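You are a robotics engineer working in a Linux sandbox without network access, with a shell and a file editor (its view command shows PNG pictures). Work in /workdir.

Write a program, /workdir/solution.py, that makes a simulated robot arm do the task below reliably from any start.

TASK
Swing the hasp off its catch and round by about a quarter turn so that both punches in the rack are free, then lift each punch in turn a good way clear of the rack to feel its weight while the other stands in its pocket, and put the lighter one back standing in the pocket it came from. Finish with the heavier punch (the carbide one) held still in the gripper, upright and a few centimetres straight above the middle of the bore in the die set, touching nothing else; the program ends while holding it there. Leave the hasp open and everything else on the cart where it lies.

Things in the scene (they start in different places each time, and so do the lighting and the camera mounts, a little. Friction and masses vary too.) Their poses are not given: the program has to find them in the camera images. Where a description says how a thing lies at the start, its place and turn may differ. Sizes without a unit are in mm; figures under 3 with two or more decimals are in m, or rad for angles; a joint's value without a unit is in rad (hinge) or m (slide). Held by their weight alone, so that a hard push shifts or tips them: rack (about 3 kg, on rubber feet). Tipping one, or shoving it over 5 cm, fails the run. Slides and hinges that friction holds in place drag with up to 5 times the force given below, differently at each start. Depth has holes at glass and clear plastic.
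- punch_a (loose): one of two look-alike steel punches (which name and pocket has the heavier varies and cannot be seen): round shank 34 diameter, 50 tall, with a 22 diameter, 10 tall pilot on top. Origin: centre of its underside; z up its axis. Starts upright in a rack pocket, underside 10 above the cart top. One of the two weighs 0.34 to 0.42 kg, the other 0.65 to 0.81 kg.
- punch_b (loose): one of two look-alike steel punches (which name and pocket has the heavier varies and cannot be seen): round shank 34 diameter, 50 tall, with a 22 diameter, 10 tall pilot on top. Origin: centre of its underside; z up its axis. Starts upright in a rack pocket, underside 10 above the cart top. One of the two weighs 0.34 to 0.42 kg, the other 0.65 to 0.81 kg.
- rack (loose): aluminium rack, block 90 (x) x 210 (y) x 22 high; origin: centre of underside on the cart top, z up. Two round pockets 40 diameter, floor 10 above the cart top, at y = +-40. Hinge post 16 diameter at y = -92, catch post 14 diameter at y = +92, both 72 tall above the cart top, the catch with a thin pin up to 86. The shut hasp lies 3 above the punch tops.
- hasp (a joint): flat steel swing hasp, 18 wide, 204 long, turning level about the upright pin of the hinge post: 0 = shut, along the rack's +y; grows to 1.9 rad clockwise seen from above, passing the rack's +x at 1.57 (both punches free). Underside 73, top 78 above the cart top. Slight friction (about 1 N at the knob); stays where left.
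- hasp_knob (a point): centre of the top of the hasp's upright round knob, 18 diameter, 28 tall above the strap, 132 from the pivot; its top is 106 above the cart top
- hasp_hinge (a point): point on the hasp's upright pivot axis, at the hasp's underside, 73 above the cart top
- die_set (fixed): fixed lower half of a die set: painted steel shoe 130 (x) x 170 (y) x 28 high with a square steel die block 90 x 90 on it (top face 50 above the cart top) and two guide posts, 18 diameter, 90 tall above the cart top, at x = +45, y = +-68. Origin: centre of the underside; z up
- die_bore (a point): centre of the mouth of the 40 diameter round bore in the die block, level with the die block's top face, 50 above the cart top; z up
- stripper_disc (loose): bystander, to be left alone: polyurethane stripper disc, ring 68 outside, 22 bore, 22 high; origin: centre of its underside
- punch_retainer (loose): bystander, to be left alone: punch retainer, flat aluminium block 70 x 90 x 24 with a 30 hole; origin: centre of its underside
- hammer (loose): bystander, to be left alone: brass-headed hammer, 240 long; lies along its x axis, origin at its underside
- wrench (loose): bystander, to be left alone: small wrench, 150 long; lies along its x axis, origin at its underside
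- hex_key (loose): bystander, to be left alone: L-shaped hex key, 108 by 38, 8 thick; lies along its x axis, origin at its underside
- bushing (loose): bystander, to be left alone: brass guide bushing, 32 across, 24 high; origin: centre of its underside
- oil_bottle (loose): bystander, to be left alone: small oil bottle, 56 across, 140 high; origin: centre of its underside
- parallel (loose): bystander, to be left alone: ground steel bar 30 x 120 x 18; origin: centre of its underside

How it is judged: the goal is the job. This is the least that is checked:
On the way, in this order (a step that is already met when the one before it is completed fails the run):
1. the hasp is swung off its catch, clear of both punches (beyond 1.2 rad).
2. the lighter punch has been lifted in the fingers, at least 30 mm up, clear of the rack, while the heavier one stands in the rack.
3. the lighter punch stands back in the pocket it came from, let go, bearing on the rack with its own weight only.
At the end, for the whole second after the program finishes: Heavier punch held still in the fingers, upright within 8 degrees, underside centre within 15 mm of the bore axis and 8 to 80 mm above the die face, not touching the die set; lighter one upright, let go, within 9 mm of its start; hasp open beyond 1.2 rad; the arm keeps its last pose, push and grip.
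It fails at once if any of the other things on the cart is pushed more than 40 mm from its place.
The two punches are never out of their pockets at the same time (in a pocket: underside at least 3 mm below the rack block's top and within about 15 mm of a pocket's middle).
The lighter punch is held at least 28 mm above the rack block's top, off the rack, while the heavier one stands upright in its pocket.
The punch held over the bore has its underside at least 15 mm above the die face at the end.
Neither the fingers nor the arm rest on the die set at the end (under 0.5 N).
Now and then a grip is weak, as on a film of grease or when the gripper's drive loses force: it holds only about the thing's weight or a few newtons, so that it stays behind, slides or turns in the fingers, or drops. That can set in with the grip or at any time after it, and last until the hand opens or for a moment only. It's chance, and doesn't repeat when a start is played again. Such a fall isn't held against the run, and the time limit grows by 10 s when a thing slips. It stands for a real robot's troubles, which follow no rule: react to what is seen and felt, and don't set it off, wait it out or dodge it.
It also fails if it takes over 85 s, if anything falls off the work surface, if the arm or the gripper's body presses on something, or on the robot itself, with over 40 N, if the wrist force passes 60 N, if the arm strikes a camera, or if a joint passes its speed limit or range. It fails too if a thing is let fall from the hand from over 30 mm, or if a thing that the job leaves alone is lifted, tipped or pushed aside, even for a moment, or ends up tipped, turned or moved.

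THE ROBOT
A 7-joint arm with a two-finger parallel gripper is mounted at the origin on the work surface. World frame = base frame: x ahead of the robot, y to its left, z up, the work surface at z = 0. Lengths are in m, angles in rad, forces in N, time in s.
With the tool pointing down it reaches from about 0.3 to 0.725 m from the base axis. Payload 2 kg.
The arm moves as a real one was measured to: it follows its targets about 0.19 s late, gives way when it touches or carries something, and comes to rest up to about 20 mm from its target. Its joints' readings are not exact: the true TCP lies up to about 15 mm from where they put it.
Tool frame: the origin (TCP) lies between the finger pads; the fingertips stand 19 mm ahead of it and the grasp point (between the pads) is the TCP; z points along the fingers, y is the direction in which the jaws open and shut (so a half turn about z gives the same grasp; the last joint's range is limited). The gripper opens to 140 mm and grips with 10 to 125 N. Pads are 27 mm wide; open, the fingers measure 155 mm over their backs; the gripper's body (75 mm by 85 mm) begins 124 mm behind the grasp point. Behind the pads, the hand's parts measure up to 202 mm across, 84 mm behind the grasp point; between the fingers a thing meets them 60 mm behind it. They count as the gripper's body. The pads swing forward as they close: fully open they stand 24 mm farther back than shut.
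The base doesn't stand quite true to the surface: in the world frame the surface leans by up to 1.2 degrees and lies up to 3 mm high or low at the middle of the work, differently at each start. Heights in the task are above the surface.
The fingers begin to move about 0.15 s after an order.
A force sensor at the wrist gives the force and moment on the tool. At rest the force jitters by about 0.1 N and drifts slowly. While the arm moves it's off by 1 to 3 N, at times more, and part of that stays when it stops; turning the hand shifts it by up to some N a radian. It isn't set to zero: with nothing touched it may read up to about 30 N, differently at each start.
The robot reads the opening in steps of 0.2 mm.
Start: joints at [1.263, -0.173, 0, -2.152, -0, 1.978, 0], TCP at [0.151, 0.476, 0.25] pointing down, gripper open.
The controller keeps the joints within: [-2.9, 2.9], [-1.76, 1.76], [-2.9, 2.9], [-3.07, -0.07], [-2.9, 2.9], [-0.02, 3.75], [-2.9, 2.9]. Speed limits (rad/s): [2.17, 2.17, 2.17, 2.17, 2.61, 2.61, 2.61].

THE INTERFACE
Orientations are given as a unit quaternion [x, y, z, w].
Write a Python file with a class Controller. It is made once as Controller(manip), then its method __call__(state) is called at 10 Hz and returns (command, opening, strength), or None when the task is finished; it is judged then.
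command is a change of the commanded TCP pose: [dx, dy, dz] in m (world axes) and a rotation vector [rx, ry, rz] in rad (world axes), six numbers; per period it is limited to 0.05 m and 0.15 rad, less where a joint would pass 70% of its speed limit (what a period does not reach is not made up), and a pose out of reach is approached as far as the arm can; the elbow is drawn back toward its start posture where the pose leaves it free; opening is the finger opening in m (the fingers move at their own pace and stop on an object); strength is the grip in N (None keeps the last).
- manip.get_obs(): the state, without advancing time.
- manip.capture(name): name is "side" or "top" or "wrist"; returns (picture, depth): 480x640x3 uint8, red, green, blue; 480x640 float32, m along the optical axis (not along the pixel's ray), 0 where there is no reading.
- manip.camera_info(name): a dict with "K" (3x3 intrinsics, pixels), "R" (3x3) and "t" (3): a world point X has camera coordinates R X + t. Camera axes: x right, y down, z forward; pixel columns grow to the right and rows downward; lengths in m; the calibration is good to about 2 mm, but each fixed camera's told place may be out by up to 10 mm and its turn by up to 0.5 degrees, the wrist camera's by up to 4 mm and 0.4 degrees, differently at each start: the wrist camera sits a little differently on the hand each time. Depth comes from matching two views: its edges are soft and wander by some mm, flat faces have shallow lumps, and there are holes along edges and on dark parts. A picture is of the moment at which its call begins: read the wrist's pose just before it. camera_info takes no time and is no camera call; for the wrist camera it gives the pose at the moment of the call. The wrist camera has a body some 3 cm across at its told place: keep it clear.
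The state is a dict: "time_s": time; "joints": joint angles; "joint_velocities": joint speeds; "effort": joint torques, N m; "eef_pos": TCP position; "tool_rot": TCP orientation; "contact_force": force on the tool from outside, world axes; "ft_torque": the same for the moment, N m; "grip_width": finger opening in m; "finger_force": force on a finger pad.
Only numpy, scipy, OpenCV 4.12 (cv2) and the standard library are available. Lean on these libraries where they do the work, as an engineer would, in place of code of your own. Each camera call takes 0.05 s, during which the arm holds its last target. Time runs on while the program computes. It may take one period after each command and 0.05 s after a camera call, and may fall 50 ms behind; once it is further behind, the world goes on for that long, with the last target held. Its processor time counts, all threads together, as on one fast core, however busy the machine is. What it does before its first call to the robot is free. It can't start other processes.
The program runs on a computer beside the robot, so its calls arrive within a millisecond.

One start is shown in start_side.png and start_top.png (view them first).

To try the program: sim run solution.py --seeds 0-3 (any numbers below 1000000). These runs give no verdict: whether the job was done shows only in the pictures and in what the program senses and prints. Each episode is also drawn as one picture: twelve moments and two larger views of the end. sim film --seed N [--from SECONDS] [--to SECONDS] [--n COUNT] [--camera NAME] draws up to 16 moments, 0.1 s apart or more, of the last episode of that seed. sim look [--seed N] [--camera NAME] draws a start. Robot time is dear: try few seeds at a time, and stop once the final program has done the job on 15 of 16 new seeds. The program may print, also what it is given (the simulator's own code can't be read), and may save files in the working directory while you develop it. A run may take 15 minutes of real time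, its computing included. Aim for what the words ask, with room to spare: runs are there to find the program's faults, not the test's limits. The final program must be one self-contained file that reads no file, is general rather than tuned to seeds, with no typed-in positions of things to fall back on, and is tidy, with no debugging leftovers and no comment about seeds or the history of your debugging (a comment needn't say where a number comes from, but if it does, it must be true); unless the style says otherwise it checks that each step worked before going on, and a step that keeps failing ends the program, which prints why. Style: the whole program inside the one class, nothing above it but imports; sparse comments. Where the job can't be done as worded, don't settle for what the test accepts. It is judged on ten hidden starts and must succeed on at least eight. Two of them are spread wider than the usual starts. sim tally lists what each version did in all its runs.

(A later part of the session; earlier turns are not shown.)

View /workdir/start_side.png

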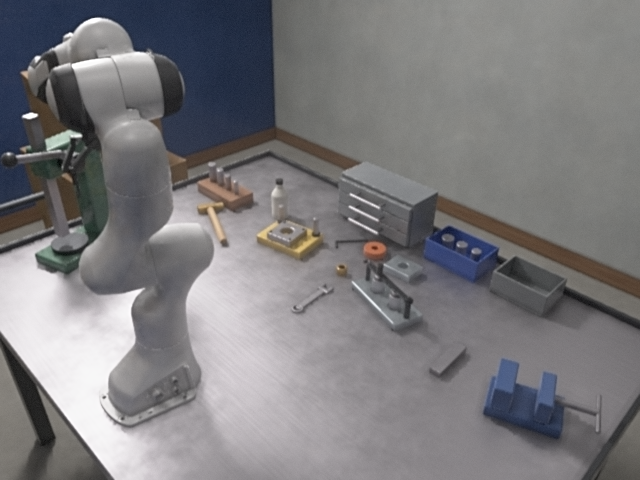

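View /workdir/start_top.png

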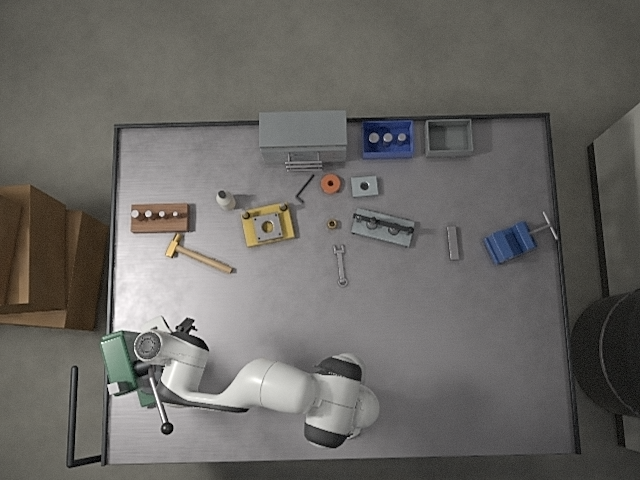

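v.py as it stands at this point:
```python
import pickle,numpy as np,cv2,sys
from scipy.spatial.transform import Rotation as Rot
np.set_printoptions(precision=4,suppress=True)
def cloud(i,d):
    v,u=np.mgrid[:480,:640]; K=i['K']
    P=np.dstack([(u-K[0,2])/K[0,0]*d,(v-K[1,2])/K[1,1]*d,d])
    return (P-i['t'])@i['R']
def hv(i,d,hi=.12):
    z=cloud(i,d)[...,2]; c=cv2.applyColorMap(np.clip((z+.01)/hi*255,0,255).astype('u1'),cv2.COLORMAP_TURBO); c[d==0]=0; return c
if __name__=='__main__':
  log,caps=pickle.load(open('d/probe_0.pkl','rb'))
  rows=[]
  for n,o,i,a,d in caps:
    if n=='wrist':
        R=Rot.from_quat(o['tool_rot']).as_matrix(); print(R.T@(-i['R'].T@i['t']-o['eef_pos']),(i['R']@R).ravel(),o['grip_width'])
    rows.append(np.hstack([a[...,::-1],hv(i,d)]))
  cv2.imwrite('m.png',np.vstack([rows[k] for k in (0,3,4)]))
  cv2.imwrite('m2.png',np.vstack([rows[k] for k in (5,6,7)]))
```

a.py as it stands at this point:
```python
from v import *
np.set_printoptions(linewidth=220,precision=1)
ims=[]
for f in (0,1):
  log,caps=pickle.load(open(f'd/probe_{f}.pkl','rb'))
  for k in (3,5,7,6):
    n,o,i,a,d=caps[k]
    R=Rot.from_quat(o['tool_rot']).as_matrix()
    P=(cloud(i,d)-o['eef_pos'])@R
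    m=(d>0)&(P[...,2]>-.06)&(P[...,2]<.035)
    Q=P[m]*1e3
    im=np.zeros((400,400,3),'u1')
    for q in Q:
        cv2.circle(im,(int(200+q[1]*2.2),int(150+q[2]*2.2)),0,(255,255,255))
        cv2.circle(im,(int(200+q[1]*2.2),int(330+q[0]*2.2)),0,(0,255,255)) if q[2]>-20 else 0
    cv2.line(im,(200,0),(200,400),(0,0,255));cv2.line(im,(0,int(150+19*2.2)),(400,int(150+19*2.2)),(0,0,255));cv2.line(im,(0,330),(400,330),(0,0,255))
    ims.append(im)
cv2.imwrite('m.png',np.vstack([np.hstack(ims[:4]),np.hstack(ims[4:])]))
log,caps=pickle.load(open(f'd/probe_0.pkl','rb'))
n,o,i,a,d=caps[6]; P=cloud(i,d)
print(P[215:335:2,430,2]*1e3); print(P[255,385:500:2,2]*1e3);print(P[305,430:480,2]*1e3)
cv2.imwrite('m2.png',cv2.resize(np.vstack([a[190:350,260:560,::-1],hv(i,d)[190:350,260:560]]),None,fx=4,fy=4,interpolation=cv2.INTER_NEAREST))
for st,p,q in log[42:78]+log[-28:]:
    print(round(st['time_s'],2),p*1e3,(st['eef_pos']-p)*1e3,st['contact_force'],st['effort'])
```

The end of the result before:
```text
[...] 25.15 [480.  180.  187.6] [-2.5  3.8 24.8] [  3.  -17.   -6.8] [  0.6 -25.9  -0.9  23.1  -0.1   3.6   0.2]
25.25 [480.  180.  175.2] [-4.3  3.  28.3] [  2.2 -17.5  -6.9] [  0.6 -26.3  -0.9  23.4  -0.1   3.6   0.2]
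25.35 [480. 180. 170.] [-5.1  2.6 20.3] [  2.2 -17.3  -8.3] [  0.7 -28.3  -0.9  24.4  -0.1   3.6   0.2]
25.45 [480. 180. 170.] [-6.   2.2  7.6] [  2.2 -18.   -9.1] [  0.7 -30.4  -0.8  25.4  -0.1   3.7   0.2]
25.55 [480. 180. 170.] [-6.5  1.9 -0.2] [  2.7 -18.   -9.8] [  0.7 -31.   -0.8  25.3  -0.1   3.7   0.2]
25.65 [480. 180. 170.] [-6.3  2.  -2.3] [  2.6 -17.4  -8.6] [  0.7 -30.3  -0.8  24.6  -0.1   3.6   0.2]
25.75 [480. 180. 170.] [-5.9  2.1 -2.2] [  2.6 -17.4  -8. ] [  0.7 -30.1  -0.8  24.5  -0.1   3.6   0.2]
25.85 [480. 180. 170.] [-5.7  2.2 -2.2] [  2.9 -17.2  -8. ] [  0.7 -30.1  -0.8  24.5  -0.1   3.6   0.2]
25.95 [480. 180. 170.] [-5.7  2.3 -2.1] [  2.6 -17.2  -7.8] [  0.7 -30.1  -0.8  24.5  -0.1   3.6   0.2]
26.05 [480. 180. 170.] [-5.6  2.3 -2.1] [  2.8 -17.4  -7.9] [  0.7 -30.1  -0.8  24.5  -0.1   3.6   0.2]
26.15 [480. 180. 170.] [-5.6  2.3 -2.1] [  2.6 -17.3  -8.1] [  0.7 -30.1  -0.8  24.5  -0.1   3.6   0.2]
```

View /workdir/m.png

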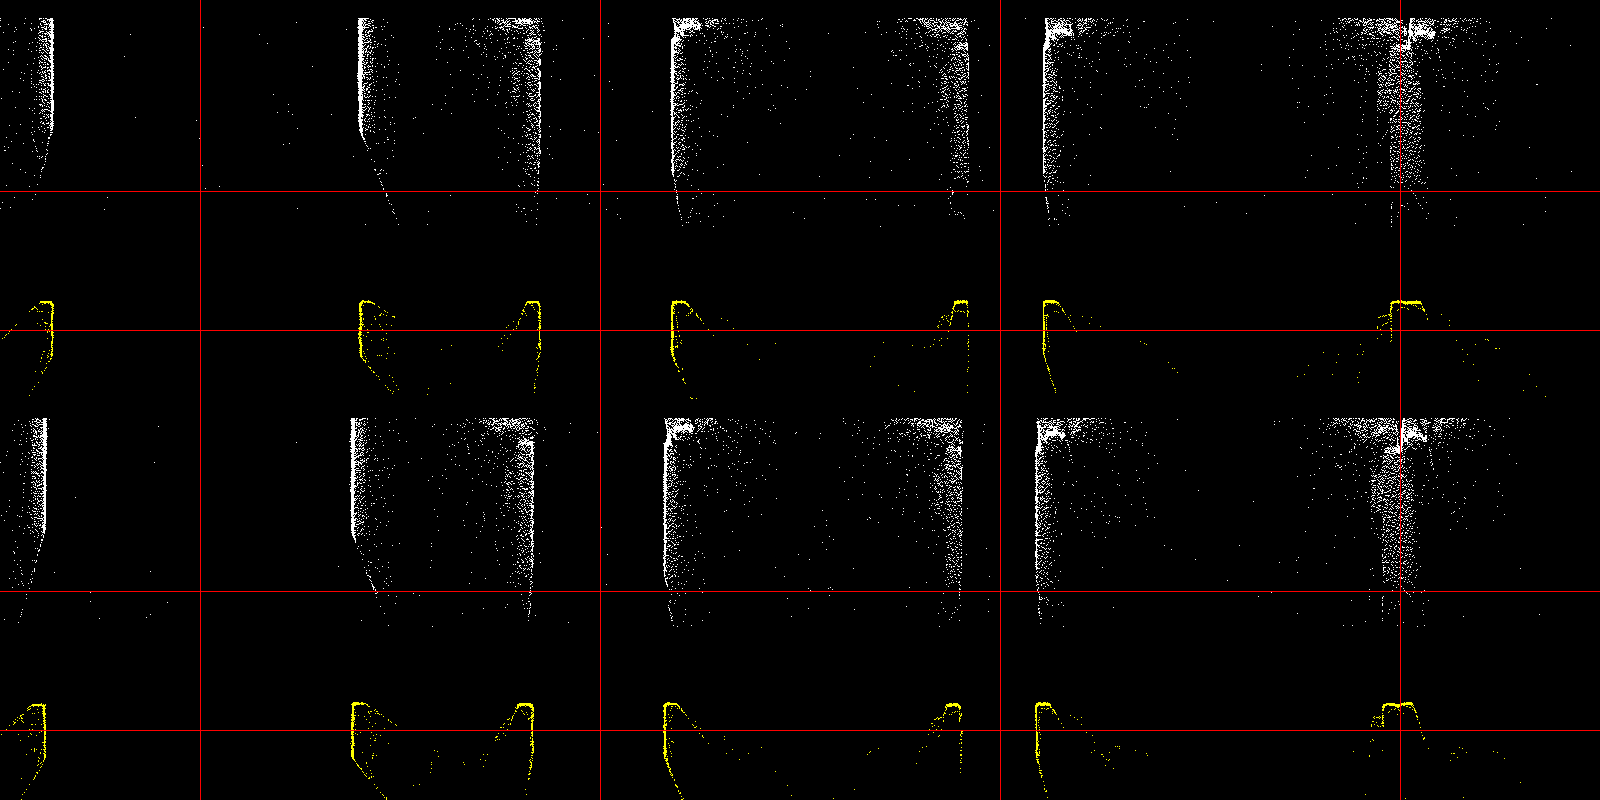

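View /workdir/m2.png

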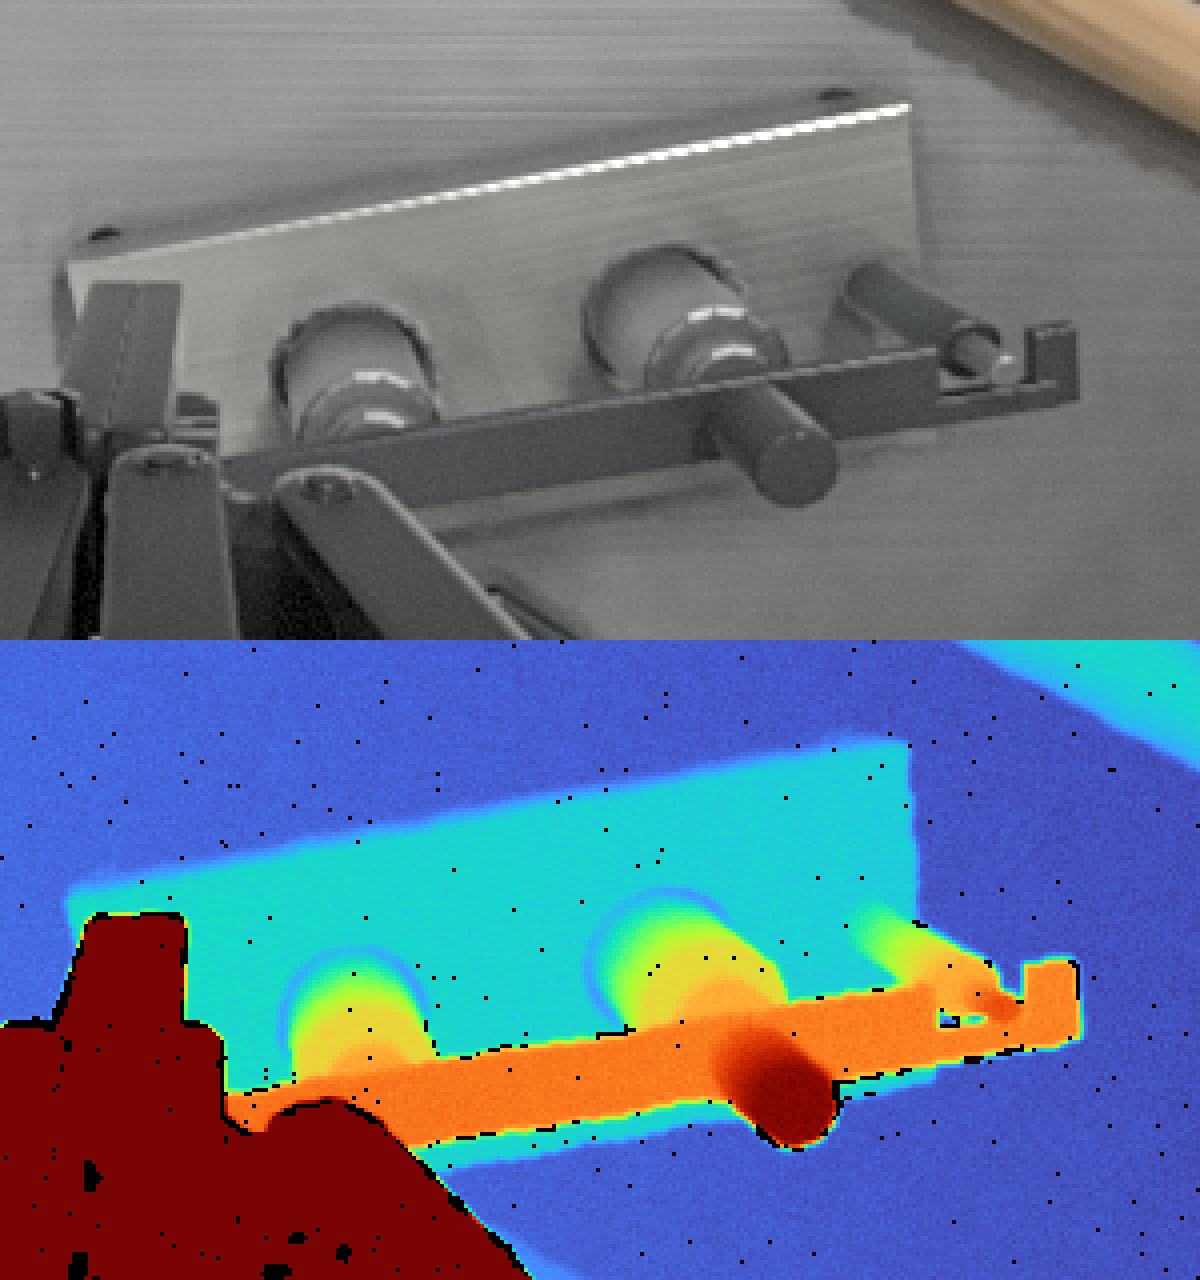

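```bash
cd /workdir; cat > solution.py <<'E'
import cv2
import numpy as np
from scipy.optimize import least_squares
from scipy.spatial.transform import Rotation


class Controller:
    """Opens the hasp, weighs both punches and holds the heavier one over the die bore.

    Poses are 4x4 matrices in the frame of the joint readings. The steps are
    generators that yield one command per period.
    """

    class Failure(Exception):
        pass

    class Slip(Exception):
        pass

    CELL = 0.005
    POCKETS = np.array([[0, -0.04, 0.01], [0, 0.04, 0.01]])
    HINGE = np.array([0, -0.092, 0])
    KNOB_ARM = 0.132
    OPEN_ANGLE = 1.6
    GRASP_HEIGHT = 0.039
    LIFT = 0.06
    HOVER = 0.04
    FINGERTIP = 0.019

    def __init__(self, manip):
        cv2.setNumThreads(1)
        self.templates = {'rack': self.template(self.shut_rack_shape), 'die': self.template(self.die_shape)}
        self.manip = manip
        self.opening, self.strength = 0.14, 60.0
        self.eye_offset = np.zeros(3)
        self.held = None
        self.trail = []
        self.steps = self.job()

    def __call__(self, state):
        self.state = state
        self.now = state['time_s']
        self.tool = self.tool_pose(state)
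        self.force = np.array(state['contact_force'])
        if not self.trail:
            self.goal = self.tool
            self.trail = [(self.now - 1, self.tool)]
        try:
            return next(self.steps), self.opening, self.strength
        except self.Failure as why:
            print(f'Stopped at {self.now:.1f} s: {why}')
        except StopIteration:
            pass
        return None

    # Geometry

    @staticmethod
    def pose(position=(0, 0, 0), turn=(0, 0, 0)):
        T = np.eye(4)
        T[:3, :3] = Rotation.from_rotvec(turn).as_matrix()
        T[:3, 3] = position
        return T

    def tool_pose(self, state):
        return self.pose(state['eef_pos'], Rotation.from_quat(state['tool_rot']).as_rotvec())

    def hand(self, frame, position, yaw):
        return frame @ self.pose(position, (0, 0, yaw)) @ self.pose(turn=(np.pi, 0, 0))

    @staticmethod
    def local(T, points):
        return (points - T[:3, 3]) @ T[:3, :3]

    @staticmethod
    def world(T, points):
        return points @ T[:3, :3].T + T[:3, 3]

    @staticmethod
    def twist(a, b):
        return np.r_[b[:3, 3] - a[:3, 3], Rotation.from_matrix(b[:3, :3] @ a[:3, :3].T).as_rotvec()]

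    def moved(self, T, twist):
        out = self.pose(turn=twist[3:]) @ T
        out[:3, 3] = T[:3, 3] + twist[:3]
        return out

    @staticmethod
    def heading(T):
        return np.arctan2(T[1, 0], T[0, 0])

    # Shapes, as signed distances

    @staticmethod
    def prism(side, z, low, high):
        cap = np.maximum(z - high, low - z)
        return np.hypot(np.maximum(side, 0), np.maximum(cap, 0)) + np.minimum(np.maximum(side, cap), 0)

    def cylinder(self, p, x, y, diameter, low, high):
        return self.prism(np.hypot(p[..., 0] - x, p[..., 1] - y) - diameter / 2, p[..., 2], low, high)

    def box(self, p, x, y, length, width, low, high):
        side = np.maximum(abs(p[..., 0] - x) - length / 2, abs(p[..., 1] - y) - width / 2)
        return self.prism(side, p[..., 2], low, high)

    def punch_shape(self, p):
        return np.minimum(self.cylinder(p, 0, 0, 0.034, 0, 0.05), self.cylinder(p, 0, 0, 0.022, 0.02, 0.06))

    def rack_shape(self, p):
        block = self.box(p, 0, 0, 0.09, 0.21, -0.1, 0.022)
        for x, y, floor in self.POCKETS:
            block = np.maximum(block, -self.cylinder(p, x, y, 0.04, floor, 1))
        return np.min([block, p[..., 2], self.cylinder(p, 0, -0.092, 0.016, 0, 0.072),
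                       self.cylinder(p, 0, 0.092, 0.014, 0, 0.072)], axis=0)

    def shut_rack_shape(self, p):
        return np.min([self.rack_shape(p), self.box(p, 0, 0.005, 0.018, 0.204, 0.073, 0.078),
                       self.cylinder(p, 0, 0.04, 0.018, 0.073, 0.106)]
                      + [self.punch_shape(p - pocket) for pocket in self.POCKETS], axis=0)

    def die_shape(self, p):
        block = np.maximum(self.box(p, 0, 0, 0.09, 0.09, -0.1, 0.05), -self.cylinder(p, 0, 0, 0.04, -1, 1))
        return np.min([block, p[..., 2], self.box(p, 0, 0, 0.13, 0.17, -0.1, 0.028)]
                      + [self.cylinder(p, 0.045, y, 0.018, 0, 0.09) for y in (-0.068, 0.068)], axis=0)

    def template(self, shape):
        across = np.arange(-27, 28) * self.CELL
        grid = np.stack(np.meshgrid(across, across, np.arange(0, 0.11, 0.002), indexing='ij'), -1)
        height = np.where(shape(grid) <= 1e-6, grid[..., 2], 0).max(2).astype(np.float32)
        footprint = cv2.dilate((height > 0).astype(np.float32), np.ones((7, 7)))
        return cv2.GaussianBlur(height, (0, 0), 0.8), footprint

    # Perception

    def cloud(self, camera, window=np.s_[:, :]):
        """World points of a depth picture (nan in holes), and the tool pose it was taken at."""
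        tool = self.tool_pose(self.manip.get_obs())
        info = self.manip.camera_info(camera)
        depth = self.manip.capture(camera)[1]
        K = info['K']
        v, u = (index[window] for index in np.indices(depth.shape))
        z = np.where(depth > 0, depth, np.nan)[window]
        points = (np.dstack([(u - K[0, 2]) / K[0, 0] * z, (v - K[1, 2]) / K[1, 1] * z, z]) - info['t']) @ info['R']
        if camera == 'wrist':
            points -= tool[:3, :3] @ self.eye_offset
        return points, tool

    def fit(self, shape, points, start, free):
        """Refine a pose along the chosen twist axes; also gives the share of points on the shape."""
        if len(points) < 40:
            return start, 0.0
        points = points[::1 + len(points) // 1500]

        def placed(x):
            step = np.zeros(6)
            step[free] = x
            return start @ self.pose(step[:3], step[3:] * 20)

        x = np.zeros(len(free))
        for scale in (0.003, 0.001):
            found = least_squares(lambda x: shape(self.local(placed(x), points)), x, loss='cauchy',
                                  f_scale=scale, x_scale=0.003, ftol=1e-3, max_nfev=15)
            x = found.x
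        return placed(x), np.mean(abs(found.fun) < 0.003)

    def surface(self, points, centre, noise):
        """A frame lying in the cart top around a place."""
        p = points[::4, ::4].reshape(-1, 3)
        p = p[(abs(p[:, 2]) < 0.05) & (np.hypot(*(p[:, :2] - centre[:2]).T) < 0.35)]
        if len(p) < 200:
            raise self.Failure('the cart top is not in view')
        A = np.c_[p[:, :2] - centre[:2], np.ones(len(p))]
        plane = np.array([0, 0, np.median(p[:, 2])])
        for band in (0.016, 0.011, 0.007, 0.005, 0.003, 0.003):
            flat = abs(A @ plane - p[:, 2]) < max(band, noise)
            plane = np.linalg.lstsq(A[flat], p[flat, 2], rcond=None)[0]
        return self.pose((centre[0], centre[1], plane[2]), (plane[1], -plane[0], 0))

    def height_map(self, frame, points, reach):
        p = self.local(frame, points.reshape(-1, 3))
        p = p[(abs(p[:, 0]) < reach) & (abs(p[:, 1]) < reach) & (p[:, 2] > -0.05)]
        half = int(np.ceil(reach / self.CELL))
        size = 2 * half + 1
        cell = (np.round(p[:, :2] / self.CELL).astype(int) + half) @ [size, 1]
        count = np.bincount(cell, minlength=size * size)
        height = np.bincount(cell, np.minimum(p[:, 2], 0.2), size * size) / np.maximum(count, 1)
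        return height.reshape(size, size).astype(np.float32), (count > 0).reshape(size, size).astype(np.float32)

    def search(self, name, frame, points, reach):
        """Best match of a height template over all places and turns within the arm's reach."""
        height, seen = self.height_map(frame, points, reach + 0.135)
        best = (np.inf,)
        for degrees in range(0, 360, 8):
            turn = cv2.getRotationMatrix2D((27, 27), degrees, 1)
            model, mask = (cv2.warpAffine(layer, turn, (55, 55)) for layer in self.templates[name])
            own, cross, energy, cover = (cv2.matchTemplate(a, b, cv2.TM_CCORR) for a, b in (
                (height ** 2, mask), (height, model * mask), (seen, model ** 2 * mask), (seen, mask)))
            if degrees == 0:
                places = (np.stack(np.indices(own.shape), -1) - len(own) // 2) * self.CELL
                radius = np.linalg.norm(places + frame[:2, 3], axis=2)
            usable = (cover > 0.5 * mask.sum()) & (radius > 0.28) & (radius < 0.76)
            cost = np.where(usable, (own - 2 * cross + energy) / np.maximum(energy, 1e-6), np.inf)
            at = np.unravel_index(cost.argmin(), cost.shape)
            if cost[at] < best[0]:
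                best = cost[at], places[at], np.radians(degrees)
        if best[0] > 0.5:
            raise self.Failure(f'cannot find the {name}')
        return frame @ self.pose((*best[1], 0), (0, 0, best[2]))

    def calibrate_eye(self):
        """Measure the wrist camera's mounting error on the two open finger pads."""
        points, tool = self.cloud('wrist')
        p = self.local(tool, points.reshape(-1, 3))
        half = self.state['grip_width'] / 2
        p = p[(abs(p[:, 0]) < 0.022) & (abs(abs(p[:, 1]) - half) < 0.014) & (p[:, 2] > -0.04) & (p[:, 2] < 0.005)]

        def pads(q):
            return np.min([self.box(q, 0, side * (half + 0.004), 0.027, 0.008, -0.1, self.FINGERTIP - 0.024)
                           for side in (-1, 1)], axis=0)

        found, share = self.fit(pads, p, np.eye(4), [0, 1])
        if share < 0.6:
            raise self.Failure('the wrist camera does not see the finger pads')
        self.eye_offset = found[:3, 3]

    def view(self):
        """The wrist camera's points without the hand and what it holds."""
        points, tool = self.cloud('wrist')
        p = self.local(tool, points)
        own = p[..., 2] < self.FINGERTIP + 0.005
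        if self.held is not None:
            own |= self.punch_shape(self.local(self.held, p)) < 0.005
        points[cv2.dilate(own.astype(np.uint8), np.ones((7, 7))) > 0] = np.nan
        return points

    def align(self, shape, guess, points, wanted=None):
        """Lay a shape on the cart top and fit it to the depth edges near it."""
        table = self.surface(points, guess[:3, 3], 0)
        start = table @ self.pose(turn=(0, 0, self.heading(guess)))
        p = self.local(start, points)
        height = np.nan_to_num(p[..., 2], nan=-1).astype(np.float32)
        steep = cv2.morphologyEx(cv2.medianBlur(height, 3), cv2.MORPH_GRADIENT, np.ones((3, 3))) > 0.003
        p = p[steep & (abs(p[..., 0]) < 0.08) & (abs(p[..., 1]) < 0.12) & (height > 0.003)]
        p = p[shape(p) < 0.012]
        if wanted:
            p = p[wanted(p)]
        return self.fit(shape, self.world(start, p), start, [0, 1, 5])

    def locate(self, name, shape, guess):
        points = self.view()
        coarse = self.search(name, self.surface(points, guess[:3, 3], 0), points, 0.06)
        found, share = self.align(shape, coarse, points)
        if share < 0.5:
            raise self.Failure(f'the {name} does not look as it should')
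        return found, points

    def update_rack(self):
        def bare(p):
            return (p[:, 2] < 0.066) & (np.hypot(p[:, 0], abs(p[:, 1]) - 0.04) > 0.028)

        points = self.view()
        found, share = self.align(self.rack_shape, self.rack, points, bare)
        if share > 0.5:
            self.rack = found
        return points

    def hasp_angle(self, points):
        p = self.local(self.rack, points.reshape(-1, 3)) - self.HINGE
        radius, angle = np.hypot(p[:, 0], p[:, 1]), np.arctan2(p[:, 0], p[:, 1])
        angle = angle[(abs(p[:, 2] - 0.078) < 0.003) & (radius > 0.03) & (radius < 0.11) & (abs(angle - 0.95) < 1.3)]
        if len(angle) < 100:
            raise self.Failure('cannot see the hasp')
        return np.median(angle)

    def punch_in_pocket(self, index, points):
        start = self.rack @ self.pose(self.POCKETS[index])
        p = self.local(start, points.reshape(-1, 3))
        p = p[(np.hypot(p[:, 0], p[:, 1]) < 0.026) & (p[:, 2] > 0.018) & (p[:, 2] < 0.075)]
        found, share = self.fit(self.punch_shape, self.world(start, p), start, [0, 1, 2])
        return found if share > 0.7 and np.linalg.norm(self.local(start, found[:3, 3])) < 0.007 else None

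    def punch_in_hand(self):
        """The held punch's pose in the tool frame, or None."""
        points, tool = self.cloud('wrist', np.s_[170:400, 240:350])
        p = self.local(tool, points.reshape(-1, 3))
        p = p[(abs(p[:, 1]) < 0.012) & (p[:, 2] > -0.045)]
        p = p[self.punch_shape(self.local(self.held, p)) < 0.025]
        p = p[self.local(self.rack, self.world(tool, p))[:, 2] > 0.028]
        found, share = self.fit(self.punch_shape, p, self.held, [0, 2, 4])
        return found if share > 0.6 else None

    # Motion

    def step(self, goal, servo=1.0):
        """One period: pass on the goal's change and trim the error against the lagged goal."""
        times = [t for t, _ in self.trail]
        offsets = np.array([self.twist(self.tool, T) for _, T in self.trail])
        error = np.array([np.interp(self.now - 0.21, times, column) for column in offsets.T])
        trim = 0.2 * error + np.clip(0.25 * error, -0.0005, 0.0005) * [1, 1, 1, 0, 0, 0]
        limit = np.array([0.003] * 3 + [0.008] * 3)
        command = self.twist(self.goal, goal) + servo * np.clip(trim, -limit, limit)
        self.goal = goal
        self.trail = self.trail[-5:] + [(self.now + 0.1, goal)]
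        yield command

    def wait(self, seconds, servo=1.0):
        end = self.now + seconds
        while self.now < end - 0.01:
            yield from self.step(self.goal, servo)

    def follow(self, path, seconds, stop=None):
        """Run along path(0..1); returns False if stop() cut it short."""
        start, share = self.now, 0
        while share < 1:
            share = min(1, (self.now + 0.1 - start) / seconds)
            yield from self.step(path(share * share * (3 - 2 * share)))
            if stop and stop():
                return False
        return True

    def move(self, goal, speed=0.3, stop=None):
        start, way = self.goal, self.twist(self.goal, goal)
        length, angle = np.linalg.norm(way[:3]), np.linalg.norm(way[3:])
        seconds = max(1.5 * length / speed, 1.5 * angle / 1.2, np.sqrt(6 * length / 1.2), 0.2)
        return (yield from self.follow(lambda s: self.moved(start, s * way), seconds, stop))

    def settle(self, tolerance=0.001, patience=1.5):
        end, calm = self.now + patience, 0
        while self.now < end and calm < 2:
            yield from self.step(self.goal)
            error = self.twist(self.tool, self.goal)
            calm = calm + 1 if np.linalg.norm(error[:3]) < tolerance and np.linalg.norm(error[3:]) < 0.015 else 0
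        if np.linalg.norm(self.twist(self.tool, self.goal)[:3]) > 0.02:
            raise self.Failure('the arm does not reach its goal')

    def pressed(self, limit):
        rest = self.force
        return lambda: np.linalg.norm(self.force - rest) > limit

    def rise(self, height):
        z = self.local(self.rack, self.goal[:3, 3])[2]
        if z < height:
            yield from self.move(self.moved(self.goal, np.r_[self.rack[:3, 2] * (height - z), 0, 0, 0]))

    def fingers(self, opening):
        self.opening = opening
        yield from self.wait(0.3, 0)
        for _ in range(20):
            width = self.state['grip_width']
            yield from self.wait(0.1, 0)
            if abs(self.state['grip_width'] - width) < 0.0005:
                break

    def vertical_force(self):
        readings = []
        for _ in range(5):
            yield from self.wait(0.1, 0)
            readings.append(self.force[2])
        return np.median(readings)

    # The job

    def grip_yaw(self):
        """Jaws across the rack, whichever way round is nearer to the middle of the wrist's range."""
        bearing = np.arctan2(self.rack[1, 3], self.rack[0, 3])
        return np.pi / 2 if np.cos(self.heading(self.rack) - bearing) > 0 else -np.pi / 2

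    def survey(self):
        self.calibrate_eye()
        points = self.cloud('top')[0]
        table = self.surface(points, np.array([0.45, 0]), 0.012)
        self.rack, self.die = (self.search(name, table, points, 0.5) for name in ('rack', 'die'))
        yield from self.wait(0.1)
        yield from self.move(self.hand(np.eye(4), self.die[:3, 3] + [0.02, 0, 0.22], 0.6), 0.45)
        yield from self.settle(0.005)
        self.die, _ = self.locate('die', self.die_shape, self.die)
        yield from self.wait(0.1)
        yield from self.move(self.hand(self.rack, (0, 0.03, 0.2), self.grip_yaw()), 0.45)
        yield from self.settle(0.003)
        self.rack, points = self.locate('rack', self.shut_rack_shape, self.rack)
        yield from self.wait(0.1)
        return self.hasp_angle(points)

    def open_hasp(self, angle):
        def at_knob(a, height):
            place = self.HINGE + [self.KNOB_ARM * np.sin(a), self.KNOB_ARM * np.cos(a), height]
            return self.hand(self.rack, place, self.grip_yaw() - a)

        for _ in range(3):
            self.opening = 0.05
            yield from self.move(at_knob(angle, 0.14))
            yield from self.settle(0.003)
            if (yield from self.move(at_knob(angle, 0.104), 0.08, self.pressed(12))):
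                # The pads cage the knob, so that it can slide and turn between them.
                yield from self.fingers(0.024)
                yield from self.follow(lambda s: at_knob(angle + s * (self.OPEN_ANGLE - angle), 0.104),
                                       2.8, self.pressed(20))
                yield from self.wait(0.3, 0)
                yield from self.fingers(0.045)
            yield from self.rise(0.155)
            points = yield from self.look_at_pocket(0)
            angle = self.hasp_angle(points)
            if angle > 1.4:
                return points
        raise self.Failure('the hasp does not swing open')

    def look_at_pocket(self, index):
        self.opening = 0.075
        yield from self.move(self.hand(self.rack, self.POCKETS[index] + [0, 0, 0.13], self.grip_yaw()))
        yield from self.settle(0.003)
        points = self.update_rack()
        return points

    def lift(self, index, points):
        punch = self.punch_in_pocket(index, points)
        if punch is None:
            raise self.Failure('no punch')
        yield from self.wait(0.1)
        self.opening = 0.06
        if not (yield from self.move(self.hand(punch, (0, 0, self.GRASP_HEIGHT), self.grip_yaw()), 0.13,
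                                     self.pressed(12))):
            raise self.Failure('blocked')
        yield from self.settle()
        empty = yield from self.vertical_force()
        before = self.tool
        yield from self.fingers(0)
        self.held = np.linalg.inv(self.tool) @ punch
        self.held[1, 3] = 0
        yield from self.move(self.moved(self.goal, np.r_[self.rack[:3, 2] * self.LIFT, 0, 0, 0]), 0.1)
        yield from self.wait(0.4)
        weight = empty - (yield from self.vertical_force())
        held = self.punch_in_hand()
        if held is None:
            raise self.Failure('lost')
        self.held = held
        return weight

    def holding_at(self, frame, position):
        """Tool pose that stands the held punch upright at a position."""
        punch = self.goal @ self.held
        yaw = self.heading(np.linalg.inv(frame) @ punch)
        return frame @ self.pose(position, (0, 0, yaw)) @ np.linalg.inv(self.held)

    def put_back(self, index):
        pocket = self.POCKETS[index]
        self.update_rack()
        yield from self.wait(0.1)
        yield from self.move(self.holding_at(self.rack, pocket + [0, 0, 0.018]), 0.1)
        yield from self.settle()
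        rest = self.force[2]
        yield from self.move(self.holding_at(self.rack, pocket - [0, 0, 0.004]), 0.022, lambda: self.force[2] - rest > 4)
        yield from self.wait(0.2, 0)
        yield from self.fingers(0.06)
        self.held = None
        yield from self.rise(0.11)

    def present(self):
        yield from self.rise(0.15)
        yield from self.move(self.holding_at(self.die, (0, 0, 0.11)))
        yield from self.settle(0.003)
        self.die, share = self.align(self.die_shape, self.die, self.view())
        self.held = self.punch_in_hand()
        yield from self.wait(0.1)
        yield from self.move(self.holding_at(self.die, (0, 0, 0.05 + self.HOVER)))
        yield from self.settle()
        yield from self.wait(0.5, 0)

    def job(self):
        angle = yield from self.survey()
        points = yield from self.open_hasp(angle)
        first = yield from self.lift(0, points)
        yield from self.put_back(0)
        second = yield from self.lift(1, (yield from self.look_at_pocket(1)))
        print(first, second)
        if first > second:
            yield from self.put_back(1)
            yield from self.lift(0, (yield from self.look_at_pocket(0)))
        yield from self.present()
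E
cat > off.py <<'E'
from v import *
import time
from solution import Controller
class M:
    def set(s,c): s.c=c
    def get_obs(s): return s.c[1]
    def camera_info(s,n): return s.c[2]
    def capture(s,n): return s.c[3],s.c[4]
def pr(n,T): print(n,np.round(T[:3,3]*1e3,1),np.round(np.degrees(Controller.heading(T)),2),T[:2,2])
if __name__=='__main__':
 for f in (0,1):
  log,caps=pickle.load(open(f'd/probe_{f}.pkl','rb'))
  m=M(); c=Controller(m); c.state=caps[2][1]
  m.set(caps[2]); t=time.process_time(); c.calibrate_eye(); print(c.eye_offset,time.process_time()-t)
  m.set(caps[3]); c.calibrate_eye.__func__(c2:=(lambda x:(setattr(x,'state',caps[3][1]),x)[1])(Controller(m))); print(c2.eye_offset)
  m.set(caps[0]); t=time.process_time();p=c.cloud('top')[0]; tb=c.surface(p,np.array([.45,0]),.012)
  rack,die=[c.search(n,tb,p,.5) for n in('rack','die')]; pr('rack',rack);pr('die',die);print(time.process_time()-t)
  for k in range(3,8):
    m.set(caps[k]); t=time.process_time()
    if caps[k][1]['eef_pos'][1]*rack[1,3]>0:
        c.rack,p=c.locate('rack',c.shut_rack_shape,rack); pr('r',c.rack); print(time.process_time()-t); p=c.update_rack(); pr('r2',c.rack)
        print(c.hasp_angle(p),[None if (T:=c.punch_in_pocket(i,p)) is None else c.local(c.rack,T[:3,3])*1e3 for i in (0,1)])
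    else: pr('d',c.locate('die',c.die_shape,die)[0])
    print(time.process_time()-t)
E
OMP_NUM_THREADS=1 python3 off.py
```

```text
[0.0009 0.0029 0.    ] 0.03178042400000003
[0.0008 0.0029 0.    ]
rack [500. 300.  -2.] 8.01 [ 0.0193 -0.0132]
die [ 395.  -260.    -7.4] 0.01 [ 0.0193 -0.0132]
0.17484114400000006
r [516.  263.    3.7] -168.88 [-0.0053  0.0146]
0.14653221100000002
r2 [515.6 263.3   3.7] -168.89 [-0.0053  0.0146]
-0.011165166004908036 [None, None]
0.21946372699999994
d [ 406.3 -296.7    8.1] -2.64 [0.008 0.025]
0.12328685500000014
d [ 406.3 -294.5    7.9] -2.28 [0.0077 0.024 ]
0.12302821400000008
r [513.6 264.2   3.2] 11.47 [-0.0045  0.015 ]
0.13349591299999997
r2 [513.4 264.    3.2] 11.51 [-0.0045  0.0151]
-0.0009617312991863496 [None, None]
0.21325125500000008
r [513.7 264.    3.2] 11.44 [-0.0046  0.0147]
0.13494033299999986
r2 [513.5 263.8   3.2] 11.57 [-0.0046  0.0147]
-0.01101297922564103 [None, None]
0.20924893099999986
[ 0.0019 -0.0006  0.    ] 0.025037010000000137
[ 0.0018 -0.0006  0.    ]
rack [ 445.  -210.     1.9] 168.0 [-0.0064 -0.012 ]
die [465.  145.    6.2] -16.0 [-0.0064 -0.012 ]
0.16107349399999982
d [461.5 130.7   4. ] -15.19 [-0.0233 -0.005 ]
0.12454313599999978
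r [ 430.4 -225.2   -1. ] 170.59 [-0.0102  0.0054]
0.14037055799999987
r2 [ 430.2 -224.5   -1. ] 170.64 [-0.0102  0.0054]
-0.041447794631849035 [None, None]
0.20821409999999974
r [ 430.6 -222.9   -1. ] 170.74 [-0.0104  0.0044]
0.14641523299999992
r2 [ 430.4 -222.3   -1. ] 170.79 [-0.0104  0.0044]
-0.03954273487167874 [None, None]
0.21648834699999986
d [459.8 131.5   3.5] -14.82 [-0.0225 -0.0045]
0.12545974599999976
d [460.1 131.4   3.5] -14.79 [-0.0227 -0.0049]
0.12654663799999977
```

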